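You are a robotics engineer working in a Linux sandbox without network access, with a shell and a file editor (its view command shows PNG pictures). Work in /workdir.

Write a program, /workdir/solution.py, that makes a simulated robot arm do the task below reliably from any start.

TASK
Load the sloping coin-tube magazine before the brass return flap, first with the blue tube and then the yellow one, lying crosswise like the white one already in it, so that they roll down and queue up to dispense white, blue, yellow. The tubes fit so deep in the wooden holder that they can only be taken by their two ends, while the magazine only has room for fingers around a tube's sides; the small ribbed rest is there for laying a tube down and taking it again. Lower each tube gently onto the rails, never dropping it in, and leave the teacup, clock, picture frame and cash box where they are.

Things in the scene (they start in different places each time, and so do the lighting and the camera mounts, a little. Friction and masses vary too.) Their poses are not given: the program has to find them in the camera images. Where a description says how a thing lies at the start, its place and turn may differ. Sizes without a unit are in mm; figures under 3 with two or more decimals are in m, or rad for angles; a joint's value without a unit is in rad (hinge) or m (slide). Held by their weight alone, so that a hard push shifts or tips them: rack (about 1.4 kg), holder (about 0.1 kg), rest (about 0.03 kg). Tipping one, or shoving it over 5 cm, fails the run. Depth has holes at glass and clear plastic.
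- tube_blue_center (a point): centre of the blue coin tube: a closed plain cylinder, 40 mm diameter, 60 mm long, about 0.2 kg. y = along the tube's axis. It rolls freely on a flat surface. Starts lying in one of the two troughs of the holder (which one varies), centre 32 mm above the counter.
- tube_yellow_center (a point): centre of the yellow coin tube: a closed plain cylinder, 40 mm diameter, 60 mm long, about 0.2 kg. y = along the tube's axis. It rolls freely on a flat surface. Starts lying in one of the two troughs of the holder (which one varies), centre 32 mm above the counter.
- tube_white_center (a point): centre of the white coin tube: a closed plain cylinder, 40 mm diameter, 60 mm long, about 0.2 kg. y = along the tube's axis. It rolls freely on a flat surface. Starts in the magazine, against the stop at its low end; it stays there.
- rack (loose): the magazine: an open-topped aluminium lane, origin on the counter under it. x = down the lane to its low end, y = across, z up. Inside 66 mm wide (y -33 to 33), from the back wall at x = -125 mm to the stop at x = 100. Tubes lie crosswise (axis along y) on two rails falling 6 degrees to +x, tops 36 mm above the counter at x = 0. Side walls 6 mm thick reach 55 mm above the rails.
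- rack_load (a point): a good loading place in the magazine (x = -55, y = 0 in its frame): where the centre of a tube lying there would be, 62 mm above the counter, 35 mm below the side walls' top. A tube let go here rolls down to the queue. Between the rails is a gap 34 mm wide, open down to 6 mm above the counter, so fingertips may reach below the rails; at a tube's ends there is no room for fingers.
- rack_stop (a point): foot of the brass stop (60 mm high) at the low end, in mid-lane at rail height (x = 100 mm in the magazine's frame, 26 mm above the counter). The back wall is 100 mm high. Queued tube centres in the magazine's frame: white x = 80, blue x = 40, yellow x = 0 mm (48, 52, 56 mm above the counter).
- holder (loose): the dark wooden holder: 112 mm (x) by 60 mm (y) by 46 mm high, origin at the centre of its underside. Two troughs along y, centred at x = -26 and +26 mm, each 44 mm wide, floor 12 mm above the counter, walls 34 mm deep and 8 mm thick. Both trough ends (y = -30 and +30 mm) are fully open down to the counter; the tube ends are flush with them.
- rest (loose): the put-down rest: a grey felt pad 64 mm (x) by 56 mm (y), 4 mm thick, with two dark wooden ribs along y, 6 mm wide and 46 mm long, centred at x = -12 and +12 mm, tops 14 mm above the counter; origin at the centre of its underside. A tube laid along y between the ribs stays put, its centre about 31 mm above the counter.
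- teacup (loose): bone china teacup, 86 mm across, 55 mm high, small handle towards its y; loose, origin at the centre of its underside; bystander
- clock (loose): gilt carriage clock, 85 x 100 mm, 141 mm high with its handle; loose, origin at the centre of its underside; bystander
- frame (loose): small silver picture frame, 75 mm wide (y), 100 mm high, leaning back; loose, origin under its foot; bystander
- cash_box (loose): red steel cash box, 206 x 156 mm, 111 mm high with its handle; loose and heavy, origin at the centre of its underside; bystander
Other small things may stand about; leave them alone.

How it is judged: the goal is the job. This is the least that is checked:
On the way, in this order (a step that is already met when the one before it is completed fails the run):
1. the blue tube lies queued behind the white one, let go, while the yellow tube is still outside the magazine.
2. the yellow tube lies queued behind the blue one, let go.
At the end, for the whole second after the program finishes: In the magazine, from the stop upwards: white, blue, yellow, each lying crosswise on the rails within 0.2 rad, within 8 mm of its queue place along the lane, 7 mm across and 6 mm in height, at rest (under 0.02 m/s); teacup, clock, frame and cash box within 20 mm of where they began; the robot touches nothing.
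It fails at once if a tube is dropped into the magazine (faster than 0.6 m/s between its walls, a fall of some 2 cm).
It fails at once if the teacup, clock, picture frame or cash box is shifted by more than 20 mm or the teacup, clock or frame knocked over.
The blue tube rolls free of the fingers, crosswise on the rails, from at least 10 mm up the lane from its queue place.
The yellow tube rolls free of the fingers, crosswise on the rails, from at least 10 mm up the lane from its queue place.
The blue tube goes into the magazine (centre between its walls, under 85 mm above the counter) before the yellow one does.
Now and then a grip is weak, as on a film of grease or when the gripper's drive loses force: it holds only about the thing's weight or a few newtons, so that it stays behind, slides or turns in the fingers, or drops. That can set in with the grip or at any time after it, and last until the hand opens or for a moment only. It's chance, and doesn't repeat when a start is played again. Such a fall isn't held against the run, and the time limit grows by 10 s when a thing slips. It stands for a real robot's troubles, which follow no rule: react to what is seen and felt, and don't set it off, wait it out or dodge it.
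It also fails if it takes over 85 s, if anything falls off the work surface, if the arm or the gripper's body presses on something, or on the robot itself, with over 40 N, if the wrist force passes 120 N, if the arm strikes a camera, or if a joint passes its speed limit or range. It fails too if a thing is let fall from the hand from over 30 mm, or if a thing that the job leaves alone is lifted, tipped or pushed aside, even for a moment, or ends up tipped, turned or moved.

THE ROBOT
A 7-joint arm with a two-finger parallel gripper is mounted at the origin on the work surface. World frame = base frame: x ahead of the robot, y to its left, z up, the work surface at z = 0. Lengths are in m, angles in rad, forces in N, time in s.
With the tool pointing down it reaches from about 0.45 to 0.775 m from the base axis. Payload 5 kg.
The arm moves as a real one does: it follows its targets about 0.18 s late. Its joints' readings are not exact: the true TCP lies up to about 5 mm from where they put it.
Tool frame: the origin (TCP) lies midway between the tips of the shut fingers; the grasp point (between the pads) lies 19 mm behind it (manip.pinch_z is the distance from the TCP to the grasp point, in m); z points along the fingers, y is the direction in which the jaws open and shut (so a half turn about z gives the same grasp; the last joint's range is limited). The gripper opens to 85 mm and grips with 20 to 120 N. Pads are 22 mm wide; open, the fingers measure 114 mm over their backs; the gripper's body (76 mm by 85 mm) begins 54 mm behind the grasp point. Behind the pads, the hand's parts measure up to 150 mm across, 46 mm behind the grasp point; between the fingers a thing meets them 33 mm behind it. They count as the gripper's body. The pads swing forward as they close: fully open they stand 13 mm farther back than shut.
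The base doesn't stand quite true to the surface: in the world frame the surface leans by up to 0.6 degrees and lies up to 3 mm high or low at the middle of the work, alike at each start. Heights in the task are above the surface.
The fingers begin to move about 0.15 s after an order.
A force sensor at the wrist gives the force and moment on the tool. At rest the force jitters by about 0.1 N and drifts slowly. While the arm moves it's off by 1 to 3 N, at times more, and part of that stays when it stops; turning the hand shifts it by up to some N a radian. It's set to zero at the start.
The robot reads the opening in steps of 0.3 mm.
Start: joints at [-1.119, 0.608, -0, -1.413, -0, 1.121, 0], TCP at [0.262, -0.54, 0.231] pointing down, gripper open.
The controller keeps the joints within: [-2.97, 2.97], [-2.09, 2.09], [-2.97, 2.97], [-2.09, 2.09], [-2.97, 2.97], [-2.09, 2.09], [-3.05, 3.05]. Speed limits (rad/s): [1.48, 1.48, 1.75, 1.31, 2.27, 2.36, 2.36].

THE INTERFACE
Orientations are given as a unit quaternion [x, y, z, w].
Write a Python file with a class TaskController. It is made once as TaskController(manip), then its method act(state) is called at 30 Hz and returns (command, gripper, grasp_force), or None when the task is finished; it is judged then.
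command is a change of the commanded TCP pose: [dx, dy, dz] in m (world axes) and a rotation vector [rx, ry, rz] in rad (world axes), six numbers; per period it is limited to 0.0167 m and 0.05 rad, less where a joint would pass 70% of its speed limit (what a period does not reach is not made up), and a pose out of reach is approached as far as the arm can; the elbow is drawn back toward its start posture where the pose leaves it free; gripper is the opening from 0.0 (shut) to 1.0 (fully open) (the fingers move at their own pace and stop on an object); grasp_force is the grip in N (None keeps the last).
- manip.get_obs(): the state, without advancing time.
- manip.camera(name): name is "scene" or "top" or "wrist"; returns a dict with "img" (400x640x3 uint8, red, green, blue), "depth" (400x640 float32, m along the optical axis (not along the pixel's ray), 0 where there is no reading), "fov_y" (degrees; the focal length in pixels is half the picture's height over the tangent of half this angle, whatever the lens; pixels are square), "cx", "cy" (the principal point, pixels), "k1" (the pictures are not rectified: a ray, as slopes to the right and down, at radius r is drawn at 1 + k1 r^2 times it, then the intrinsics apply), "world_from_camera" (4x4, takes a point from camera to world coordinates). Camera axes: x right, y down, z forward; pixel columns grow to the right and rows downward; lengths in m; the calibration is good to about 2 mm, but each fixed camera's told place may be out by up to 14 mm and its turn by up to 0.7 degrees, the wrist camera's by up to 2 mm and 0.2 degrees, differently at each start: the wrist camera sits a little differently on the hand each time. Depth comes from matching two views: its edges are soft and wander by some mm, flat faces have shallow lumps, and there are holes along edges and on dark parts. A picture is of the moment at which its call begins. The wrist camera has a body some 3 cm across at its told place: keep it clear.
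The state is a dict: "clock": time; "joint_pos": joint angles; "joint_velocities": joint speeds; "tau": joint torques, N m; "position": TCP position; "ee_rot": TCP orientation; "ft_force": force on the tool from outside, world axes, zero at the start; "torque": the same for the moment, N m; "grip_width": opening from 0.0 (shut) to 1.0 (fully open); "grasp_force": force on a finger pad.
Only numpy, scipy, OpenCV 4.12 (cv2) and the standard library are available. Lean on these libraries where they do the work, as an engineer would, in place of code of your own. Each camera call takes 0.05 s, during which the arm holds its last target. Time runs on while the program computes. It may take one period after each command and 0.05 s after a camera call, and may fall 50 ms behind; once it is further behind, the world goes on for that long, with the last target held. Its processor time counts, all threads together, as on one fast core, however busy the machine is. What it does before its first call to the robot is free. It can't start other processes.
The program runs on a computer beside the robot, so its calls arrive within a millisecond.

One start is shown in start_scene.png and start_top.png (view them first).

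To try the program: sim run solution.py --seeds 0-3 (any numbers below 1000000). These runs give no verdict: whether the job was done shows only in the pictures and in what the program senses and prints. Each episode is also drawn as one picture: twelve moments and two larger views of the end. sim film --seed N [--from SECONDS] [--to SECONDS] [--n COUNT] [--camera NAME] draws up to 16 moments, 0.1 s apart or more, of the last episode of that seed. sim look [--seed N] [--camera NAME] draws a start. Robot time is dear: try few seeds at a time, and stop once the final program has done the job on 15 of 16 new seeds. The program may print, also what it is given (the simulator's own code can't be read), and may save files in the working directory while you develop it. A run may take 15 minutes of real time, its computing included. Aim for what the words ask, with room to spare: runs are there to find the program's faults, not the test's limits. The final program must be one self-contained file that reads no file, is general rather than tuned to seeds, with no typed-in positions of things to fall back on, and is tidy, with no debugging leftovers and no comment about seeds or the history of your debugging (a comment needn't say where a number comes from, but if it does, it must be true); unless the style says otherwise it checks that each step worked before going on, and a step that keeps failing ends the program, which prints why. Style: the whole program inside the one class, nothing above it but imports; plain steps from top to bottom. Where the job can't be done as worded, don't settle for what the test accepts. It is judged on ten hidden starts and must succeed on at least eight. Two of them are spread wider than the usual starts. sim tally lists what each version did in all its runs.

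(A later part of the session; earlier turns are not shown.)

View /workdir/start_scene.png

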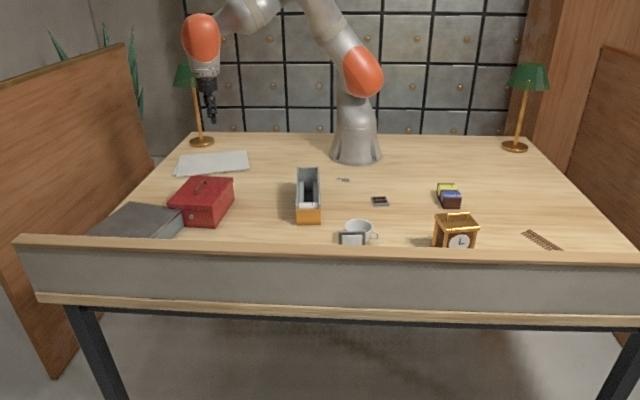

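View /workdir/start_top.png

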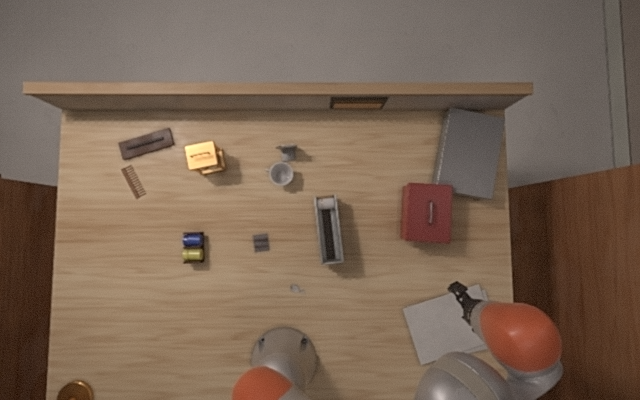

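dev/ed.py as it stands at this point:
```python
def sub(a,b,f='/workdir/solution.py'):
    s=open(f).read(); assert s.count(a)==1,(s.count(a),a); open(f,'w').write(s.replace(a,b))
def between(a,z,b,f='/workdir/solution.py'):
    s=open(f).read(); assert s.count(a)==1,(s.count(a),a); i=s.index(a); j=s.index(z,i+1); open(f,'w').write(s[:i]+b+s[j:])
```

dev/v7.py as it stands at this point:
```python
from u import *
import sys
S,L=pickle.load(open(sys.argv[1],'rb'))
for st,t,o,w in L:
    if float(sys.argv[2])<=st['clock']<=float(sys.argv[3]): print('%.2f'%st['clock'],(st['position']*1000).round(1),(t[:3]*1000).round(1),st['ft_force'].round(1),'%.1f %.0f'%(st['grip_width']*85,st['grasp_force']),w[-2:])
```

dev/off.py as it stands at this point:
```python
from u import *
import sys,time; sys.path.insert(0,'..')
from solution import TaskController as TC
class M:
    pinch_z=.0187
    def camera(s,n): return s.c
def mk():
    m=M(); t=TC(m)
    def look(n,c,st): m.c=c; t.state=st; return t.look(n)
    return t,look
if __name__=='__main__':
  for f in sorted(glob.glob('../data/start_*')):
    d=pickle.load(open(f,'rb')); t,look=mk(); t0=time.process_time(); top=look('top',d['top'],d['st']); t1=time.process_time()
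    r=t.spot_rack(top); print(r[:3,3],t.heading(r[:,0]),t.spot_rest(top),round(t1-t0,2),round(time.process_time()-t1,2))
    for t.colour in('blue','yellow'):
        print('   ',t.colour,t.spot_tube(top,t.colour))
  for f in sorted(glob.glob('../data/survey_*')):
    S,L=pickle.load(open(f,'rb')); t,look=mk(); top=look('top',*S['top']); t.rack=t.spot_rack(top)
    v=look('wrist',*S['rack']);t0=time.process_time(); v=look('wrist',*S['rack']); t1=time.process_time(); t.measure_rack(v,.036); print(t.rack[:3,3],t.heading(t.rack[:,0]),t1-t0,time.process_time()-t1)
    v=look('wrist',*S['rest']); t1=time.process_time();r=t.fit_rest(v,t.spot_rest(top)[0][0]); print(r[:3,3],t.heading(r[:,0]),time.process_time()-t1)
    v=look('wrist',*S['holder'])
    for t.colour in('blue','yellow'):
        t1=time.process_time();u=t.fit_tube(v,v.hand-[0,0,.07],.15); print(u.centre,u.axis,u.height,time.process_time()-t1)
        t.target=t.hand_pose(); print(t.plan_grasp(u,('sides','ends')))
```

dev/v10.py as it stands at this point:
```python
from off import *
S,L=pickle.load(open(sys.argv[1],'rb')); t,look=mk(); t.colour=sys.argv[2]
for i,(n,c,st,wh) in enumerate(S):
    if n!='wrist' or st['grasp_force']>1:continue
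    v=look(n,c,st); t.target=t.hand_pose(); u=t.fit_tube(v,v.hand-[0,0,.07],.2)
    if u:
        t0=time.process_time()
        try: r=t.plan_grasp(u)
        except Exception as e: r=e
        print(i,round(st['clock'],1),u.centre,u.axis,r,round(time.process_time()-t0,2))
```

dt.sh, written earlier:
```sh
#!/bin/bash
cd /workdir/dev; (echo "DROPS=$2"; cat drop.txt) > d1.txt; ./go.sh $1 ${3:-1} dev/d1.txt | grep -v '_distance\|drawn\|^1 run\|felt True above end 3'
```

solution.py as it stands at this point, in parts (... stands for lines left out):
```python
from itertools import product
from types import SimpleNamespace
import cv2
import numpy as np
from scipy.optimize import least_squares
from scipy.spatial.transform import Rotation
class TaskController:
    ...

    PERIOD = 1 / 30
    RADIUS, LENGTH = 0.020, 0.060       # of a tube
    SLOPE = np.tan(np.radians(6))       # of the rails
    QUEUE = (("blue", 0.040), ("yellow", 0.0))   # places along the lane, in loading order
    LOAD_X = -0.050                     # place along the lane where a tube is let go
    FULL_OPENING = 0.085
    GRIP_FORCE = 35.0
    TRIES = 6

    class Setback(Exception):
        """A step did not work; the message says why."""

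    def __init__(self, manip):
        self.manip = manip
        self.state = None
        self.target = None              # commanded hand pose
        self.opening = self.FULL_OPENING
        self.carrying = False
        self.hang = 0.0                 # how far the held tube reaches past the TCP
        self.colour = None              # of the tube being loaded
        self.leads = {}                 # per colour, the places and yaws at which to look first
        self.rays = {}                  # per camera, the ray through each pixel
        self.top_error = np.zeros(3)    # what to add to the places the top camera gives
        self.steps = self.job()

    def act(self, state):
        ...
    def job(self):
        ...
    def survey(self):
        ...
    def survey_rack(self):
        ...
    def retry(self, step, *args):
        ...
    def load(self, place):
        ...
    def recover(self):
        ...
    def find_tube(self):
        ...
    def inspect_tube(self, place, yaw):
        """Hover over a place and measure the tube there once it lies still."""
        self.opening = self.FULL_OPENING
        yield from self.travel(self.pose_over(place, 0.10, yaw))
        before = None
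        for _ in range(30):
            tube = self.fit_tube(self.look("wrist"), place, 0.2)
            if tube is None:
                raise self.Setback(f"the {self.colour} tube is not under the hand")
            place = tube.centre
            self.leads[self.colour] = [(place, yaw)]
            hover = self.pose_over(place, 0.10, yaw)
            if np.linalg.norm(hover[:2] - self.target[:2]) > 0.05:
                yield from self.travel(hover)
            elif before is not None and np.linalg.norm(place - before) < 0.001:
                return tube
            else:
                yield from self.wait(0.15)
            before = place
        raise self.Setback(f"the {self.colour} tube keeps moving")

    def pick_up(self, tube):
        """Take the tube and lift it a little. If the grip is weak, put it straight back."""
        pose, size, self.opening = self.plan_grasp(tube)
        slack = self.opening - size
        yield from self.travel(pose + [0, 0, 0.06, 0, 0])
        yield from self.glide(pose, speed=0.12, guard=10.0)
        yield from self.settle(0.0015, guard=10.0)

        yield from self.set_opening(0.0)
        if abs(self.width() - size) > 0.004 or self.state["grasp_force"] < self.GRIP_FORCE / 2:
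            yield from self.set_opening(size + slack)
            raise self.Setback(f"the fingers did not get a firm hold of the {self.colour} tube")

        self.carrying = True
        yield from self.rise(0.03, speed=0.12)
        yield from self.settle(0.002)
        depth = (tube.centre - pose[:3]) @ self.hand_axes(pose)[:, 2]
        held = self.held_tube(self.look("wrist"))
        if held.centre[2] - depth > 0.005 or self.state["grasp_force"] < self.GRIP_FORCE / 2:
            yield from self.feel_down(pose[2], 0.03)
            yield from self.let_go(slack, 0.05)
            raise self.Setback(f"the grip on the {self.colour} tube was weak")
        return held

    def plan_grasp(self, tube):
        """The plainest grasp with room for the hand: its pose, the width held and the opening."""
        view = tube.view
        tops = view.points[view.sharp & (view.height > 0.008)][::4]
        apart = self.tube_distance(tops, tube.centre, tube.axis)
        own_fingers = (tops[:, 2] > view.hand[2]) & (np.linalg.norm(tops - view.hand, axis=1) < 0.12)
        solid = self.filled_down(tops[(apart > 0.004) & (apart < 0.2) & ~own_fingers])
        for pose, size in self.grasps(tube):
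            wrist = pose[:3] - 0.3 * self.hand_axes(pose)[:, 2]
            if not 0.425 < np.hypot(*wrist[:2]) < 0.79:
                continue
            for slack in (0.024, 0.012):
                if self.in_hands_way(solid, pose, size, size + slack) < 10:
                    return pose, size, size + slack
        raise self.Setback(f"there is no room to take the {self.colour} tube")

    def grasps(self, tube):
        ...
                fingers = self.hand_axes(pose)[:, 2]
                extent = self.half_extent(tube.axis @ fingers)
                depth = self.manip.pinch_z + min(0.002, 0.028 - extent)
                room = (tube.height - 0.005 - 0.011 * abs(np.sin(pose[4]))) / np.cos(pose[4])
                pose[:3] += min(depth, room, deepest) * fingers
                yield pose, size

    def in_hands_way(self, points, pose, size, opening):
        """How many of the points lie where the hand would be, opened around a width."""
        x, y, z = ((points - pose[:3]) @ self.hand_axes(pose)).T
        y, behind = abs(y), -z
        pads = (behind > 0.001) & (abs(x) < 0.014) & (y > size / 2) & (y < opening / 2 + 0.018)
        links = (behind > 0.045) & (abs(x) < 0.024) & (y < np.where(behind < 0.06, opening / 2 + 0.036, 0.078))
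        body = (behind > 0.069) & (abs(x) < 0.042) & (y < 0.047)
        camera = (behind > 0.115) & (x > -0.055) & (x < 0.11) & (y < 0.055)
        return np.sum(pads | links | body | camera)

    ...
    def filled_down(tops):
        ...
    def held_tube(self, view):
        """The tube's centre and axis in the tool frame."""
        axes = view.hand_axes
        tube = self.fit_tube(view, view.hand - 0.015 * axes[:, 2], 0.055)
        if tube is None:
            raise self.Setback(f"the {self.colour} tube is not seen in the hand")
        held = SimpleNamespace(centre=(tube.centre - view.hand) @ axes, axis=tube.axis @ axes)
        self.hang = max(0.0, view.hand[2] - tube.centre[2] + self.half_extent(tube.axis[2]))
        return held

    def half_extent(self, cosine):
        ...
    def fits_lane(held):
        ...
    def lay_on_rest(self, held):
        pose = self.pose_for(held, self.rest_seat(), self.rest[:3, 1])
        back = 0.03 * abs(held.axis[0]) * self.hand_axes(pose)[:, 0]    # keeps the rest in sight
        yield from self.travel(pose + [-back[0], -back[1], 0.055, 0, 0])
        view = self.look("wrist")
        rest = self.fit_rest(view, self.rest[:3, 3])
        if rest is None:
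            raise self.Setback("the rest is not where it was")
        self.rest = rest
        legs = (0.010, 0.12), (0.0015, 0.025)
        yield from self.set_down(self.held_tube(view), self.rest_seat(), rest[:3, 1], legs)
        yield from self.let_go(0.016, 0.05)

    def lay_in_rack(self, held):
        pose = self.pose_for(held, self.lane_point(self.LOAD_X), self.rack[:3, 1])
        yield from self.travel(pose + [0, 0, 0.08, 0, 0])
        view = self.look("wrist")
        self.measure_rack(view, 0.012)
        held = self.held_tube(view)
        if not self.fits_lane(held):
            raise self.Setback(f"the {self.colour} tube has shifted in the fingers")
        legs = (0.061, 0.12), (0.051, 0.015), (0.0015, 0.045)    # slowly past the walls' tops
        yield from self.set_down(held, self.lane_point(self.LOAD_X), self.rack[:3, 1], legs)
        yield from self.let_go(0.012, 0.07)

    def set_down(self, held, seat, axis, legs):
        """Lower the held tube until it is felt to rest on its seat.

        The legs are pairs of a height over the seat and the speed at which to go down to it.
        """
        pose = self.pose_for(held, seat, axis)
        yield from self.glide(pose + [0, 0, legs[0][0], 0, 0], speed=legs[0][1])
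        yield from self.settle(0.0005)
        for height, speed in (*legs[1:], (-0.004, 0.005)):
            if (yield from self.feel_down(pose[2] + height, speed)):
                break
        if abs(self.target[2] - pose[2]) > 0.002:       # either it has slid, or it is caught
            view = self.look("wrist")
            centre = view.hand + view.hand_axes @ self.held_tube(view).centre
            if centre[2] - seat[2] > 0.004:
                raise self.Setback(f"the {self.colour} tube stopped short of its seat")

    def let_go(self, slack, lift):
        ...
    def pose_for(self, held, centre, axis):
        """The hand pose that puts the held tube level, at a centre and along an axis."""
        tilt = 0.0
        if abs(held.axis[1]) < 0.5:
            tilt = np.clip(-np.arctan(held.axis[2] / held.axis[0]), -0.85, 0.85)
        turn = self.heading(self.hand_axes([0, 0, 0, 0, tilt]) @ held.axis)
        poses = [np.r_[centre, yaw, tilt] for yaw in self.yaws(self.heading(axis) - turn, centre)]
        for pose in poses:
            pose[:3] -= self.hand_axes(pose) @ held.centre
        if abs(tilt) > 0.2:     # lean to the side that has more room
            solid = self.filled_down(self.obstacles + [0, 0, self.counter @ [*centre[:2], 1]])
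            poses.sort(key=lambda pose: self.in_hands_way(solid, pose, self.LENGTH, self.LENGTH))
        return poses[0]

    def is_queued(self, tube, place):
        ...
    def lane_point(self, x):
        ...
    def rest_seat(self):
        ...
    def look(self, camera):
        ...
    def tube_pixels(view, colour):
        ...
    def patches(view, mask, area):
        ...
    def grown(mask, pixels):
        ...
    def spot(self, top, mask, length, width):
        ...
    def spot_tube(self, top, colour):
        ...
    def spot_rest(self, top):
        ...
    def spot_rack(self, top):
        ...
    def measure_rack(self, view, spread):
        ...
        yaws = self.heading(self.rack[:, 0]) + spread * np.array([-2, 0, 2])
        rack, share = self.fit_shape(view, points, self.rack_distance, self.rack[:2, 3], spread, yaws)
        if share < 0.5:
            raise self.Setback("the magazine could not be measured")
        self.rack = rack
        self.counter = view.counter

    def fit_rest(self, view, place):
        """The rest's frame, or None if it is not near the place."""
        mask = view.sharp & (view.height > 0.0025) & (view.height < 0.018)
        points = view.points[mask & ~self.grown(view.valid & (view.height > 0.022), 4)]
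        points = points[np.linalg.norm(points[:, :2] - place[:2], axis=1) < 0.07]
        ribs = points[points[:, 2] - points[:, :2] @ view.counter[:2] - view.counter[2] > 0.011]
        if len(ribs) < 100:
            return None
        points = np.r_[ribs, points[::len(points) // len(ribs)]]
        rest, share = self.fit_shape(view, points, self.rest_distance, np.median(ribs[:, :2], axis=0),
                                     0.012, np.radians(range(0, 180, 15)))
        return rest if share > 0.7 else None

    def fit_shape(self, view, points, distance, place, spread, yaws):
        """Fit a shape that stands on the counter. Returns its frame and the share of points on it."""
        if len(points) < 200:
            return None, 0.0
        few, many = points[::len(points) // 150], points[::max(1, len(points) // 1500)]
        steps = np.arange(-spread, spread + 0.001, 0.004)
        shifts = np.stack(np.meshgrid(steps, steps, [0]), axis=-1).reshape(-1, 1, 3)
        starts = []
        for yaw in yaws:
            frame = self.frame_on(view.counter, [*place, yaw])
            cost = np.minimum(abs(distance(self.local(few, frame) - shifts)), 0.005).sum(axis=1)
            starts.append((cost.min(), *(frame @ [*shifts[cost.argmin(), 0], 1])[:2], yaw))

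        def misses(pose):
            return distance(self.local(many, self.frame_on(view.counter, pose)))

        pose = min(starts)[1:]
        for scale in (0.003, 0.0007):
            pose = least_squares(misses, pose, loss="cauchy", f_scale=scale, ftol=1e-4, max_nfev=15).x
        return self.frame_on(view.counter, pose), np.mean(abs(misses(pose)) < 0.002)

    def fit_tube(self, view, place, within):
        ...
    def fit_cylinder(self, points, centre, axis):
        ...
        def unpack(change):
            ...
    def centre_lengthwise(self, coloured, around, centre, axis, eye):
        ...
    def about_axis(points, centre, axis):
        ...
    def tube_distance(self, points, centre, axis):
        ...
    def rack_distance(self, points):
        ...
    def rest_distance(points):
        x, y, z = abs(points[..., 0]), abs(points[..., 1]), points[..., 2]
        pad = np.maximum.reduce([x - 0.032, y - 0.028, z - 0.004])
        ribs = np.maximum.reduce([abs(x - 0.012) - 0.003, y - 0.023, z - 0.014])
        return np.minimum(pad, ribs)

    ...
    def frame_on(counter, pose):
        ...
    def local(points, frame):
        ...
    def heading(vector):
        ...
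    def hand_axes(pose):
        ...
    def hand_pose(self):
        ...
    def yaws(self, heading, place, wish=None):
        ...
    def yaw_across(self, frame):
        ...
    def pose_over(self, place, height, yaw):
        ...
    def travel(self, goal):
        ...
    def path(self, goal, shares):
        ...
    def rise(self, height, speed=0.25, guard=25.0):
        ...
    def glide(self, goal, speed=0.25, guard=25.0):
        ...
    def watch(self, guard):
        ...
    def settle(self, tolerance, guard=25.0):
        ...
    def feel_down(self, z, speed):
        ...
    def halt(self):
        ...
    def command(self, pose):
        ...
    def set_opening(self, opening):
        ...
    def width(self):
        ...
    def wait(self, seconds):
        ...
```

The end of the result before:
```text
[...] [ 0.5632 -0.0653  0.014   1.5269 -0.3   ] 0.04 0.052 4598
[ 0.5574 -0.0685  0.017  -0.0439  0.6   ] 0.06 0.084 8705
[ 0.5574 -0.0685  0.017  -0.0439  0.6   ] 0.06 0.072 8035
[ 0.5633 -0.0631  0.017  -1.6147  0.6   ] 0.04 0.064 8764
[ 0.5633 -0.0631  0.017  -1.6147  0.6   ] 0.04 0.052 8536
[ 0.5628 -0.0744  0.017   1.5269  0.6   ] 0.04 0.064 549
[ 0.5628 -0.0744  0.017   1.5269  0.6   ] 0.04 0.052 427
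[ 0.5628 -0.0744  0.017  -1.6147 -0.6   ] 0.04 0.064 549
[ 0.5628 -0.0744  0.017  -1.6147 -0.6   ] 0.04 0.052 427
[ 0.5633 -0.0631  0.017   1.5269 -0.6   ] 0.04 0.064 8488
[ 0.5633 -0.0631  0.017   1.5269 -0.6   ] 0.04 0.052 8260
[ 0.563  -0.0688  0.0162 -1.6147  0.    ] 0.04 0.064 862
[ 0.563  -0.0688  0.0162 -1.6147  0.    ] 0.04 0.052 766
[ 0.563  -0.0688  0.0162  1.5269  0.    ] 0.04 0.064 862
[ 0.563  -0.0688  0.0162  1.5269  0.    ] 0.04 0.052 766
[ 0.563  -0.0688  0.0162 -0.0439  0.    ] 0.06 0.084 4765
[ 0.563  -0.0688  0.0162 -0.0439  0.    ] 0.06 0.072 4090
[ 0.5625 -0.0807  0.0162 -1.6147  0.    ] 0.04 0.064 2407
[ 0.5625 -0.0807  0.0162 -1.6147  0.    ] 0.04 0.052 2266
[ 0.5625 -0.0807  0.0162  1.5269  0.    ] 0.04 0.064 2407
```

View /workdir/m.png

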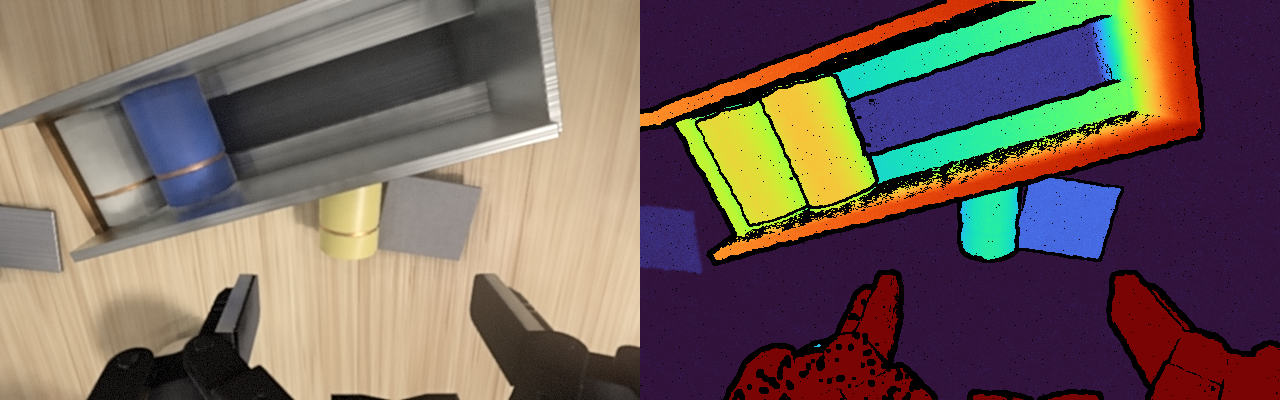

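```bash
cd /workdir/dev; python3 - <<'E'
from ed import *
between('''        if held.centre[2] - depth > 0.005''','''            yield from self.let_go(slack''','''        slid = held.centre[2] - depth
        if slid > 0.005 or self.state["grasp_force"] < self.GRIP_FORCE / 2:
            yield from self.feel_down(pose[2] + slid + 0.003, 0.025)
            yield from self.feel_down(pose[2] + slid - 0.001, 0.005)
''')
E
./dt.sh 3 "[('blue','lay_in_rack/set_down',0,.3),('yellow','lay_in_rack',1.15,.3)]"
./dt.sh 0 "[('blue','lay_in_rack/set_down',1.8,.3),('yellow','lay_on_rest',.3,.07)]"
```

```text
seed 3: stopped at 53.11 s: the program stopped with an error, or used up its computing time (53.11 s, 0.09 s of it while the program computed)
  peaks (forces smoothed over 0.04 s; joint_speed as a share of its limit): {'wrist_N': 8.01, 'joint_speed': 0.56}
  printed:
    Traceback (most recent call last):
      File "/workdir/dev/logged.py", line 803, in act
        r = super().act(st)
      File "/workdir/dev/logged.py", line 773, in act
        s.saved = 1; _pk.dump((s.shots, s.log), open(s.fn, 'wb'))
                     ~~~~~~~~^^^^^^^^^^^^^^^^^^^^^^^^^^^^^^^^^^^^
    OSError: [Errno 27] File too large
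    /workdir/data/run_217814773
        5.4 grasp [0.5044 0.2461 0.0374] [-0.211  -0.9775 -0.    ] 0.0317 [ 0.5044  0.2461  0.0167 -0.2126  0.    ] 0.06 0.08399999999999999
        8.1 held [  0.1678   1.1146 -20.2359] [-0.0017 -1.      0.0004] w 59.4 F 38
       11.1 held [  0.0694   1.1318 -20.2389] [-0.0001  1.      0.0036] w 59.4 F 38
       16.3 grasp [ 0.5163 -0.0979  0.0367] [-0.1181  0.993  -0.007 ] 0.0312 [ 0.5163 -0.0979  0.016  -1.4524  0.    ] 0.04 0.064
       18.9 held [  0.1203   1.018  -20.4459] [-1.      0.005  -0.0013] w 38.9 F 35
       20.7 held [  0.038    0.8397 -20.4368] [-1.      0.0022 -0.0016] w 38.9 F 35
    21.3 s: the blue tube slipped out of the fingers.
       23.6 queued True [ 0.2451  2.935  -0.5806] [-0.0035 -1.      0.0042]
       25.8 grasp [0.5555 0.2352 0.038 ] [-0.2117 -0.9773 -0.0063] 0.0316 [ 0.5555  0.2352  0.0173 -0.2133  0.    ] 0.06 0.08399999999999999
       28.6 held [ -0.2106   1.027  -20.1556] [-0.0016 -1.     -0.0033] w 59.4 F 39
       31.6 held [ -0.1326   1.1448 -20.1535] [0.0023 1.     0.0053] w 59.4 F 39
       36.7 grasp [ 0.5151 -0.0977  0.0366] [-0.1171  0.9931 -0.0045] 0.0312 [ 0.5151 -0.0977  0.0159 -1.4534  0.    ] 0.04 0.064
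       39.4 held [ -0.0867   1.0161 -20.3342] [-1.      0.0072 -0.0033] w 38.9 F 35
       40.6 FORCED SLIP [ 0.5205 -0.1521  0.1248]
       40.6 FORCED SLIP [ 0.5207 -0.1598  0.125 ]
       41.2 held [ 4.7799 -9.277  57.4869] [ 0.3754 -0.0802 -0.9234] w 20.8 F 0
    41.2 s: the yellow tube has shifted in the fingers.
       42.5 queued False [-39.8148  -4.7825   7.4832] [ 0.0998 -0.3882  0.9162]
    42.5 s: there is no room to take the yellow tube.
       45.8 queued False [-43.3687  -3.4436   8.479 ] [ 0.096  -0.3784  0.9207]
    45.8 s: there is no room to take the yellow tube.
       47.0 queued False [-41.2677  -1.2404   9.171 ] [ 0.0949 -0.3765  0.9215]
    47.0 s: there is no room to take the yellow tube.
       51.3 queued False [-44.0615  -3.742    8.4803] [ 0.0892 -0.3782  0.9214]
    51.3 s: there is no room to take the yellow tube.
       52.4 queued False [-40.9341  -1.3218   9.1783] [ 0.0995 -0.3786  0.9202]
    52.4 s: there is no room to take the yellow tube.
    Stopped: 6 tries failed; in the last, there is no room to take the yellow tube.
seed 0: ran (70.56 s, 0.16 s of it while the program computed)
  peaks (forces smoothed over 0.04 s; joint_speed as a share of its limit): {'wrist_N': 77.81, 'joint_speed': 0.6}
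  printed:
    /workdir/data/run_217989074
        6.3 grasp [0.5195 0.3484 0.0373] [-0.2466 -0.9691 -0.0027] 0.0318 [ 0.5195  0.3484  0.0166 -0.2491  0.    ] 0.06 0.08399999999999999
        8.9 held [  0.4002   1.7327 -20.4092] [-0.0134 -0.9999 -0.0003] w 59.4 F 38
       11.4 held [  0.4576   1.6031 -20.4793] [0.012  0.9999 0.0037] w 59.4 F 38
       16.5 grasp [0.4561 0.092  0.0352] [-0.1796  0.9837 -0.0098] 0.0313 [ 0.4561  0.092   0.0145 -1.3902  0.    ] 0.04 0.064
       19.2 held [  0.2664   1.5261 -20.5958] [-0.9999  0.0098 -0.0029] w 38.9 F 35
       21.6 held [  0.2479   1.5985 -20.5579] [ 1.     -0.0068  0.0002] w 38.9 F 35
       23.4 FORCED SLIP [ 0.562  -0.1561  0.0883]
       24.0 felt True above end 17.9 [-12.5752   3.4947  88.3075]
       24.0 held [-4.4221  1.687  -0.1373] [ 0.9999 -0.0116  0.0077] w 37.9 F 37
       26.5 queued True [ 0.2201  3.1474 -0.3492] [ 0.0061 -1.      0.0042]
       28.9 grasp [0.4697 0.3616 0.0366] [-0.2472 -0.9689 -0.0069] 0.0317 [ 0.4697  0.3616  0.0159 -0.2498  0.    ] 0.06 0.08399999999999999
       31.6 held [ -0.111    1.5306 -20.4229] [-0.011  -0.9999 -0.0081] w 59.4 F 38
       31.9 FORCED SLIP [0.4695 0.3615 0.0546]
       34.2 held [ 0.1496  1.4234 13.9511] [-0.0009  1.      0.0043] w 55.6 F 37
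       40.1 grasp [0.6001 0.1187 0.0257] [-0.032  -0.9995  0.0014] 0.0197 [ 0.6036  0.1186  0.0143 -0.032  -0.3   ] 0.06 0.08399999999999999
       44.2 held [-7.6338  1.4054 11.4014] [0.0076 0.9999 0.007 ] w 57.4 F 38
       45.3 felt True above end 1.4 [-0.78   -0.8676  7.6274]
    46.4 s: the grip on the yellow tube was weak.
       48.4 grasp [0.5986 0.1171 0.0258] [-0.0262 -0.9997 -0.0027] 0.0197 [ 0.6022  0.117   0.0144 -0.0262 -0.3   ] 0.06 0.08399999999999999
       51.5 held [  0.2012   1.4768 -10.7588] [-0.0066 -1.     -0.0064] w 59.1 F 38
       53.4 held [  0.3124   1.4481 -10.7392] [0.0028 1.     0.009 ] w 59.1 F 38
       55.1 felt True above end 5.6 [-1.616  -0.1439  6.9419]
       58.2 grasp [0.4535 0.0953 0.0351] [-0.1999  0.9798 -0.0031] 0.0313 [ 0.4535  0.0953  0.0144 -1.3695  0.    ] 0.04 0.064
       61.0 held [  0.5886   1.7083 -20.5549] [-1.      0.0056 -0.0023] w 38.9 F 35
       63.5 held [  0.6174   1.5872 -20.5522] [ 1.     -0.0044  0.0037] w 38.9 F 35
       69.1 queued True [ 0.4167  3.2944 -0.4227] [-0.002  -1.     -0.0033]
    Done: the tubes are queued white, blue, yellow.
```

```bash
cd /workdir; sim film --seed 0 --from 34 --to 38.5 --n 16 --camera wrist; python3 dev/v7.py data/run_217989074 34.2 37 | awk 'NR%3==0'; python3 dev/v7.py data/run_217989074 42.8 46 | awk 'NR%3==0'; ls -t pics | head -4
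```

```text
picture: /workdir/pics/part_1_0.png
34.33 [456.5  89.9  70.2] [464.   91.8  66.5] [-9.2 -4.3 -2.2] 55.6 38 ['set_down', 'glide']
34.42 [459.1  90.5  68.9] [473.3  94.2  62. ] [-10.3  -5.   -1.8] 55.6 38 ['set_down', 'glide']
34.52 [465.4  92.1  65.8] [478.   95.4  59.8] [-9.2 -3.3 -1.7] 55.6 38 ['set_down', 'glide']
34.62 [472.3  93.9  62.6] [478.   95.4  59.8] [-8.7 -4.  -2.3] 55.6 37 ['set_down', 'settle']
34.73 [475.9  94.9  60.7] [478.   95.4  59.8] [-8.2 -4.2 -2.1] 55.6 37 ['set_down', 'settle']
34.83 [477.2  95.2  60. ] [478.   95.4  59.8] [-8.7 -4.1 -2.1] 55.6 38 ['set_down', 'settle']
34.92 [477.7  95.3  59.8] [478.   95.4  58.1] [-8.6 -4.3 -2.1] 55.6 38 ['feel_down', 'feel_down']
35.02 [477.9  95.4  59.3] [478.   95.4  55.6] [-8.7 -4.3 -2.3] 55.6 38 ['feel_down', 'feel_down']
35.12 [477.9  95.4  57.7] [478.   95.4  53.1] [-8.4 -4.8 -2. ] 55.6 38 ['feel_down', 'feel_down']
35.23 [477.9  95.4  55.5] [478.   95.4  51.3] [-8.9 -4.5 -1.9] 55.6 38 ['feel_down', 'feel_down']
35.33 [477.9  95.4  53.2] [478.   95.4  51.3] [-8.9 -4.5 -2.1] 55.6 38 ['feel_down', 'feel_down']
35.42 [477.9  95.4  51.9] [478.   95.4  50.9] [-8.8 -4.8 -2.3] 55.6 38 ['feel_down', 'feel_down']
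35.52 [477.9  95.4  51.3] [478.   95.4  50.4] [-8.8 -4.6 -1.8] 55.6 38 ['feel_down', 'feel_down']
35.62 [477.9  95.4  50.9] [478.   95.4  49.9] [-8.7 -4.6 -1.8] 55.6 38 ['feel_down', 'feel_down']
35.73 [477.9  95.4  50.4] [478.   95.4  49.4] [-8.7 -4.2 -2.1] 55.6 38 ['feel_down', 'feel_down']
35.83 [477.9  95.4  49.9] [478.   95.4  48.9] [-9.  -4.2 -2. ] 55.6 38 ['feel_down', 'feel_down']
35.92 [478.1  95.4  49.5] [478.   95.4  49.6] [-8.2 -4.3  2.2] 55.6 40 ['set_opening', 'wait']
36.02 [478.1  95.4  49.4] [478.   95.4  49.6] [-8.1 -4.6  1.9] 55.6 41 ['set_opening', 'wait']
36.12 [478.   95.4  49.5] [478.   95.4  49.6] [-8.9 -4.5  0.4] 61.5 0 ['set_opening', 'wait']
36.23 [478.   95.4  49.6] [478.   95.4  49.6] [-8.8 -4.3  0.4] 71.7 0 ['set_opening', 'wait']
36.33 [478.   95.4  49.6] [478.   95.4  49.6] [-8.9 -4.4  0.2] 71.7 0 ['set_opening', 'wait']
36.42 [478.   95.4  49.6] [478.   95.4  51.1] [-9.  -4.4  0.3] 71.7 0 ['rise', 'glide']
36.52 [478.   95.4  50. ] [478.   95.4  58.2] [-8.3 -4.6 -0.4] 71.7 0 ['rise', 'glide']
36.62 [477.9  95.4  53. ] [478.   95.4  68.7] [-9.2 -4.3 -1.2] 71.7 0 ['rise', 'glide']
36.73 [477.9  95.4  59.8] [478.   95.4  80.5] [-8.6 -4.4 -1.2] 71.7 0 ['rise', 'glide']
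36.83 [478.   95.4  69.5] [478.   95.4  91. ] [-8.8 -4.4 -0.2] 71.7 0 ['rise', 'glide']
36.92 [478.1  95.4  80.2] [478.   95.4  98. ] [-8.4 -3.5 -0.3] 71.7 0 ['rise', 'glide']
42.88 [603.7 118.6  27.8] [603.6 118.6  15.2] [-7.  -2.1 -2.4] 84.0 0 ['pick_up', 'glide']
42.98 [603.6 118.6  20.8] [603.6 118.6  14.3] [-7.5 -2.2 -2.3] 84.0 0 ['pick_up', 'settle']
43.08 [603.5 118.6  16.7] [603.6 118.6  14.3] [-7.2 -2.8 -2. ] 84.0 0 ['pick_up', 'settle']
43.17 [603.6 118.6  15.1] [603.6 118.6  14.3] [-7.  -2.7 -1.9] 84.0 0 ['set_opening', 'wait']
43.27 [603.6 118.6  14.5] [603.6 118.6  14.3] [-7.3 -3.  -1.5] 84.0 0 ['set_opening', 'wait']
43.38 [603.6 118.6  14.4] [603.6 118.6  14.3] [-7.4 -2.7 -1.9] 74.1 0 ['set_opening', 'wait']
43.48 [603.6 118.6  14.3] [603.6 118.6  14.3] [-7.6 -2.8 -1.4] 60.1 0 ['set_opening', 'wait']
43.58 [603.8 118.5  14.5] [603.6 118.6  14.3] [-9.4 -3.7  5.5] 59.1 36 ['set_opening', 'wait']
43.67 [603.8 118.5  14.5] [603.6 118.6  19. ] [-7.3 -3.3  0.6] 59.1 39 ['rise', 'glide']
43.77 [603.5 118.5  15.6] [603.6 118.6  29.3] [-7.1 -2.7 -3.4] 59.4 15 ['rise', 'glide']
43.88 [603.5 118.5  21.1] [603.6 118.6  39.6] [-6.6 -3.9 -3.3] 59.4 12 ['rise', 'glide']
43.98 [603.6 118.5  29.9] [603.6 118.6  44.3] [-6.8 -3.6 -1.4] 59.4 9 ['rise', 'glide']
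44.08 [603.7 118.5  38. ] [603.6 118.6  44.3] [-7.  -3.2 -2.4] 58.0 33 ['pick_up', 'settle']
44.17 [603.6 118.6  42. ] [603.6 118.6  44.3] [-7.6 -2.1 -3.2] 57.4 38 ['pick_up', 'settle']
44.33 [603.5 118.5  43.7] [603.6 118.6  41.8] [-7.9 -2.8 -3.9] 57.4 38 ['feel_down', 'feel_down']
44.42 [603.5 118.5  43.2] [603.6 118.6  40.6] [-7.8 -2.3 -3.9] 57.4 38 ['feel_down', 'feel_down']
44.52 [603.5 118.5  41.7] [603.6 118.6  40.6] [-7.  -2.5 -4.4] 57.4 38 ['feel_down', 'feel_down']
44.62 [603.5 118.5  40.9] [603.6 118.6  40.1] [-7.4 -3.2 -3.8] 57.4 38 ['feel_down', 'feel_down']
44.73 [603.5 118.5  40.5] [603.6 118.6  39.6] [-7.4 -2.9 -4.2] 57.4 38 ['feel_down', 'feel_down']
44.83 [603.5 118.5  40. ] [603.6 118.6  39.1] [-7.6 -2.6 -4.2] 57.4 38 ['feel_down', 'feel_down']
44.92 [603.5 118.5  39.5] [603.6 118.6  38.6] [-7.3 -2.6 -4. ] 57.4 38 ['feel_down', 'feel_down']
45.02 [603.5 118.5  39. ] [603.6 118.6  38.1] [-7.1 -2.8 -4. ] 57.4 38 ['feel_down', 'feel_down']
45.12 [603.5 118.5  38.5] [603.6 118.6  37.6] [-7.5 -3.1 -4. ] 57.4 38 ['feel_down', 'feel_down']
45.23 [603.5 118.5  38.1] [603.5 118.5  38.1] [-7.9 -3.6  0.3] 57.4 38 ['feel_down', 'halt']
45.33 [603.8 118.5  38. ] [603.5 118.5  38.1] [-8.3 -3.6  3.8] 57.4 39 ['set_opening', 'wait']
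45.42 [603.6 118.5  38. ] [603.5 118.5  38.1] [-7.8 -3.  -3.9] 58.7 10 ['set_opening', 'wait']
45.52 [603.5 118.5  38. ] [603.5 118.5  38.1] [-7.4 -3.  -1.9] 72.4 0 ['set_opening', 'wait']
45.62 [603.5 118.5  38. ] [603.5 118.5  38.1] [-7.4 -3.  -1.8] 81.3 0 ['set_opening', 'wait']
45.73 [603.5 118.5  38. ] [603.5 118.5  38.5] [-7.4 -3.  -1.9] 81.3 0 ['rise', 'glide']
45.83 [603.5 118.5  38.1] [603.5 118.5  43.8] [-7.4 -3.  -2.2] 81.3 0 ['rise', 'glide']
45.92 [603.4 118.5  40. ] [603.5 118.5  53.4] [-7.9 -2.7 -2.9] 81.3 0 ['rise', 'glide']
part_1_0.png
film_18_0.png
film_17_3.png
film_16_5.png
```

View /workdir/pics/part_1_0.png

View /workdir/pics/film_17_3.png

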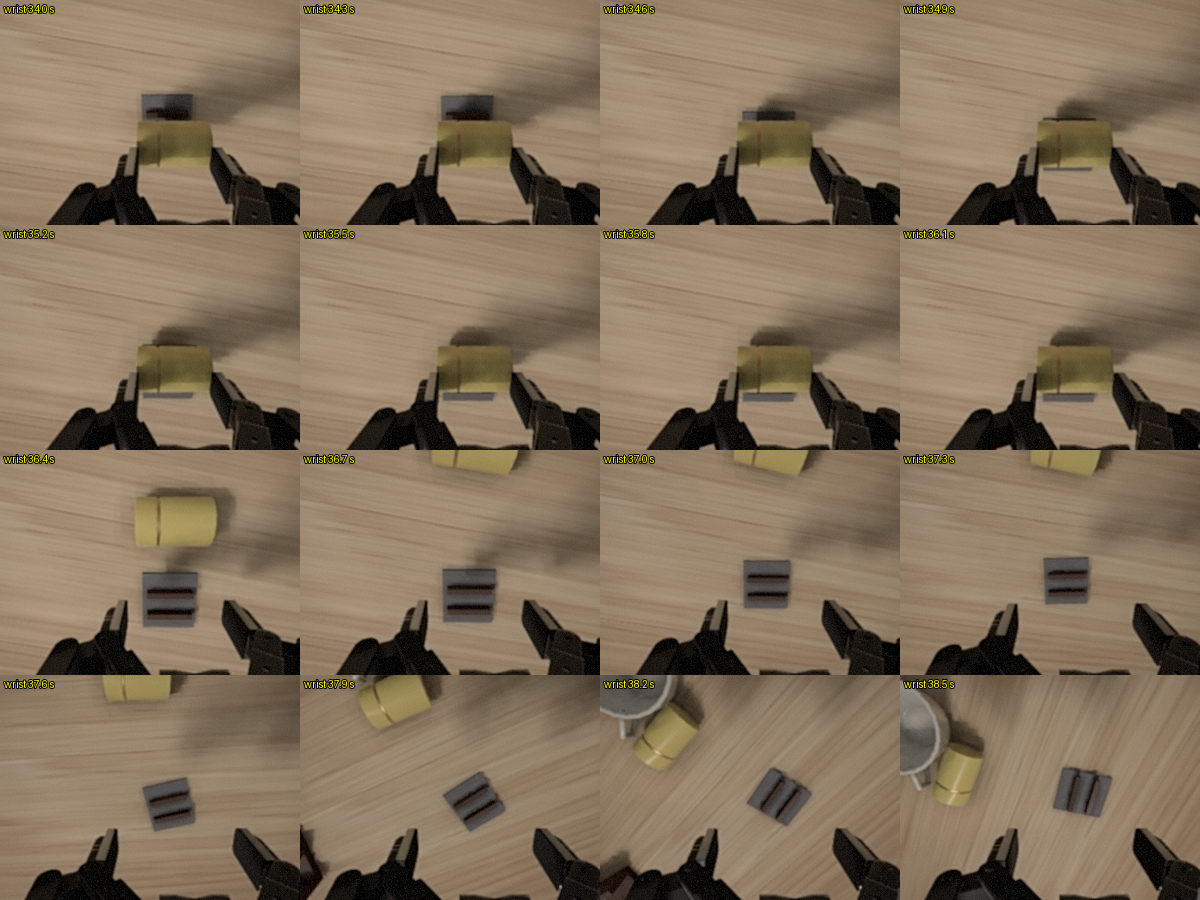

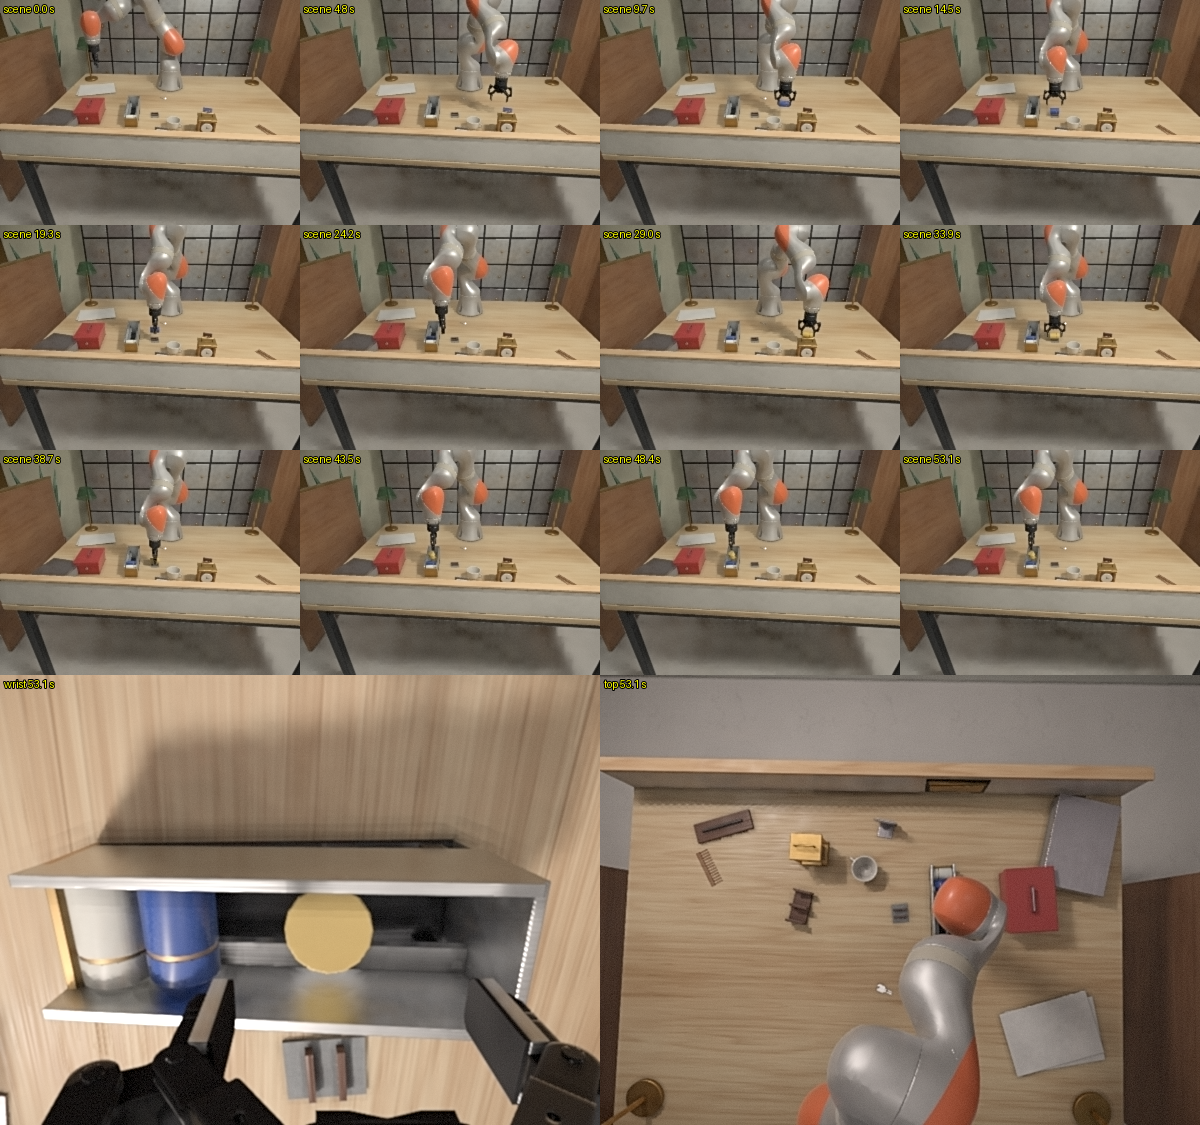

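```bash
cd /workdir/dev; python3 - <<'E'
from ed import *
between('    def fit_rest(self','    def fit_shape','''    def fit_rest(self, view, place):
        """The rest's frame, or None if it is not near the place."""
        low = view.sharp & (view.height < 0.018) & ~self.grown(view.valid & (view.height > 0.022), 4)
        low[low] = np.linalg.norm(view.points[low, :2] - place[:2], axis=1) < 0.08
        ribs = view.points[low & (view.height > 0.011)]
        if len(ribs) < 100:
            return None
        middle = np.median(ribs[:, :2], axis=0)
        around = view.points[low]       # pad and bare counter tell one rib from the other
        around = around[np.linalg.norm(around[:, :2] - middle, axis=1) < 0.055]
        points = np.r_[ribs, around[::max(1, len(around) // (2 * len(ribs)))]]
        rest, share = self.fit_shape(view, points, self.rest_distance, middle, 0.016,
                                     np.radians(range(0, 180, 15)))
        return rest if share > 0.85 else None

''')
sub('        return np.minimum(pad, ribs)','        return np.minimum.reduce([pad, ribs, z])')
sub('''        back = 0.03 * abs(held.axis[0]) * self.hand_axes(pose)[:, 0]    # keeps the rest in sight
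''','''        # Stand back far enough for the camera to see the rest past the tube.
        back = (0.03 * abs(held.axis[0]) + 0.6 * self.hang) * self.hand_axes(pose)[:, 0]
''')
between('''        for pose, size in self.grasps(tube):''','''    def in_hands_way''','''        for _, pose, size in sorted(self.grasps(tube), key=lambda grasp: grasp[0]):
            wrist = pose[:3] - 0.3 * self.hand_axes(pose)[:, 2]
            if not 0.425 < np.hypot(*wrist[:2]) < 0.79:
                continue
            if self.in_hands_way(solid, pose, size, size + 0.012) < 8:
                roomy = self.in_hands_way(solid, pose, size, size + 0.024) < 8
                return pose, size, size + (0.024 if roomy else 0.012)
        raise self.Setback(f"there is no room to take the {self.colour} tube")

    def grasps(self, tube):
        """Ways to take the tube, as (awkwardness, hand pose, width held).

        Square on the sides is best and by the ends next. The leaning, off-centre and shallow
        grasps are for a tube that has fallen next to something.
        """
        ways = [(2 * self.RADIUS, 0, shift) for shift in (0, 0.012, -0.012, 0.02, -0.02)]
        if abs(tube.axis[2]) < 0.35:
            ways += [(self.LENGTH, np.pi / 2, 0)]
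        if abs(tube.axis[2]) > 0.97:
            ways += [(2 * self.RADIUS, np.pi / 2, 0)]
        for (size, turn, shift), tilt, shallow in product(ways, np.arange(-4, 5) * 0.2, (0, 1)):
            for yaw in self.yaws(self.heading(tube.axis) + turn, tube.centre):
                pose = np.r_[tube.centre + shift * tube.axis, yaw, tilt]
                fingers = self.hand_axes(pose)[:, 2]
                skew = tube.axis @ fingers
                to_palm = self.manip.pinch_z + 0.028 - self.half_extent(skew) + shift * skew
                to_counter = tube.height + shift * tube.axis[2] - 0.005 - 0.011 * abs(np.sin(tilt))
                depth = min(0.009 if shallow else self.manip.pinch_z + 0.002,
                            to_palm, to_counter / np.cos(tilt))
                pose[:3] += depth * fingers
                awkwardness = (abs(np.arcsin(skew)) + 0.5 * abs(tilt) + 15 * abs(shift) + shallow
                               + 0.12 * (size == self.LENGTH) + 0.01 * abs(yaw - self.target[3]))
                if depth > 0.005:
                    yield awkwardness, pose, size

''')
sub('(view.height > 0.008)][::4]','(view.height > 0.008)][::5]')
sub('(apart < 0.2) &','(apart < 0.15) &')
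sub('GRIP_FORCE = 35.0','GRIP_FORCE = 28.0')
sub('(0.0015, 0.045)','(0.0015, 0.035)')
sub('''        for pose in poses:
            pose[:3] -= self.hand_axes(pose) @ held.centre
''','''        for pose in poses:
            axes = self.hand_axes(pose)
            pose[:3] -= axes @ held.centre
            pose[2] += self.half_extent(axes[2] @ held.axis) - self.RADIUS
''')
sub('''            centre = view.hand + view.hand_axes @ self.held_tube(view).centre
            if centre[2] - seat[2] > 0.004:''','''            self.held_tube(view)
            if (view.hand[2] - self.hang) - (seat[2] - self.RADIUS) > 0.004:''')
sub('''self.hang = max(0.0, view.hand[2] - tube.centre[2] + self.half_extent(tube.axis[2]))''','''self.hang = view.hand[2] - tube.centre[2] + self.half_extent(tube.axis[2])''')
sub('''        if tube is None:
            raise self.Setback(f"the {self.colour} tube is not seen in the hand")''','''        if tube is None or np.linalg.norm(tube.centre - view.hand) > 0.04:
            raise self.Setback(f"the {self.colour} tube is not seen in the hand")''')
sub('# how far the held tube reaches past the TCP','# how far the held tube reaches below the TCP')
sub('''"""The tube's centre and axis in the tool frame."""''','''"""The tube's centre and axis in the tool frame. Also notes how low it hangs."""''')
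sub('''elif before is not None and np.linalg.norm(place - before) < 0.001:''','''elif before is not None and np.linalg.norm(np.cross(place - before, tube.axis)) < 0.0015:''')
sub("s.saved = 1; _pk.dump((s.shots, s.log), open(s.fn, 'wb'))","s.saved = 1; _pk.dump((s.shots[:2]+s.shots[2:][-42:], s.log), open(s.fn, 'wb'))",'wrap.txt')
sub("np.linalg.norm(t.centre-s.lane_point(pl)) < .12","np.linalg.norm(t.centre-s.lane_point(pl)) < .08",'wrap.txt')
E
cat > v13.py <<'E'
from off import *
for f in sys.argv[1:]:
  S,L=pickle.load(open(f,'rb')); t,look=mk(); top=look(*S[0][:3]) if S[0][0]=='top' else look(*S[1][:3]); p=t.spot_rest(top)[0][0]
  fs=t.fit_shape
  def w(*a):
    r=fs(*a); print('   share %.2f'%r[1],end=' '); return r
  t.fit_shape=w
  for i,(n,c,st,wh) in enumerate(S):
    if n=='wrist' and ('lay_on_rest' in wh or wh[-3:-2]==['survey']):
        t0=time.process_time(); r=t.fit_rest(look(n,c,st),p); print(i,round(st['clock'],1),None if r is None else (r[:3,3],round(t.heading(r[:,0])%np.pi,3)),round(time.process_time()-t0,2))
E
OMP_NUM_THREADS=1 python3 v13.py ../data/run_217989074 ../data/run_217522558 ../data/run_216483198;  OMP_NUM_THREADS=1 python3 v10.py ../data/run_216733725 yellow | sed -n '1p;7p;9p';  OMP_NUM_THREADS=1 python3 v10.py ../data/run_217304190 yellow | tail -1
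```

```text
   share 1.00 2 4.7 (array([0.4573, 0.0884, 0.0041]), np.float64(0.181)) 0.13
   share 1.00 6 11.4 (array([0.4572, 0.0891, 0.0041]), np.float64(0.18)) 0.09
   share 1.00 17 34.2 (array([0.4552, 0.0895, 0.004 ]), np.float64(0.181)) 0.09
   share 1.00 25 53.4 (array([0.4555, 0.0864, 0.0041]), np.float64(0.168)) 0.08
   share 1.00 2 5.0 (array([0.5081, 0.0278, 0.0035]), np.float64(3.034)) 0.1
   share 1.00 15 35.3 (array([0.5077, 0.0293, 0.0035]), np.float64(3.041)) 0.07
   share 1.00 23 53.0 (array([0.5059, 0.0298, 0.0035]), np.float64(2.996)) 0.06
   share 1.00 3 5.0 (array([0.4821, 0.143 , 0.004 ]), np.float64(0.266)) 0.11
   share 1.00 9 14.3 (array([0.4819, 0.1435, 0.0039]), np.float64(0.27)) 0.07
   share 1.00 21 40.7 (array([0.4804, 0.143 , 0.0039]), np.float64(0.279)) 0.07
4 5.6 [0.5267 0.3197 0.0372] [-0.1148  0.9934  0.0015] (array([0.5267, 0.3197, 0.0165, 0.1151, 0.    ]), 0.06, 0.08399999999999999) 0.05
20 40.2 [ 0.4569 -0.0436  0.0352] [-0.1429 -0.9897 -0.0013] (array([ 0.4569, -0.0436,  0.0145, -1.7142,  0.    ]), 0.04, 0.064) 0.03
26 50.8 [ 0.5916 -0.0681  0.0258] [ 0.0415 -0.9991 -0.0013] (array([ 0.5908, -0.0481,  0.0112, -1.5293,  0.    ]), 0.04, 0.064) 0.09
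34 59.8 [ 0.5631 -0.0696  0.0253] [-0.0491 -0.9988 -0.0022] there is no room to take the yellow tube 0.59
```

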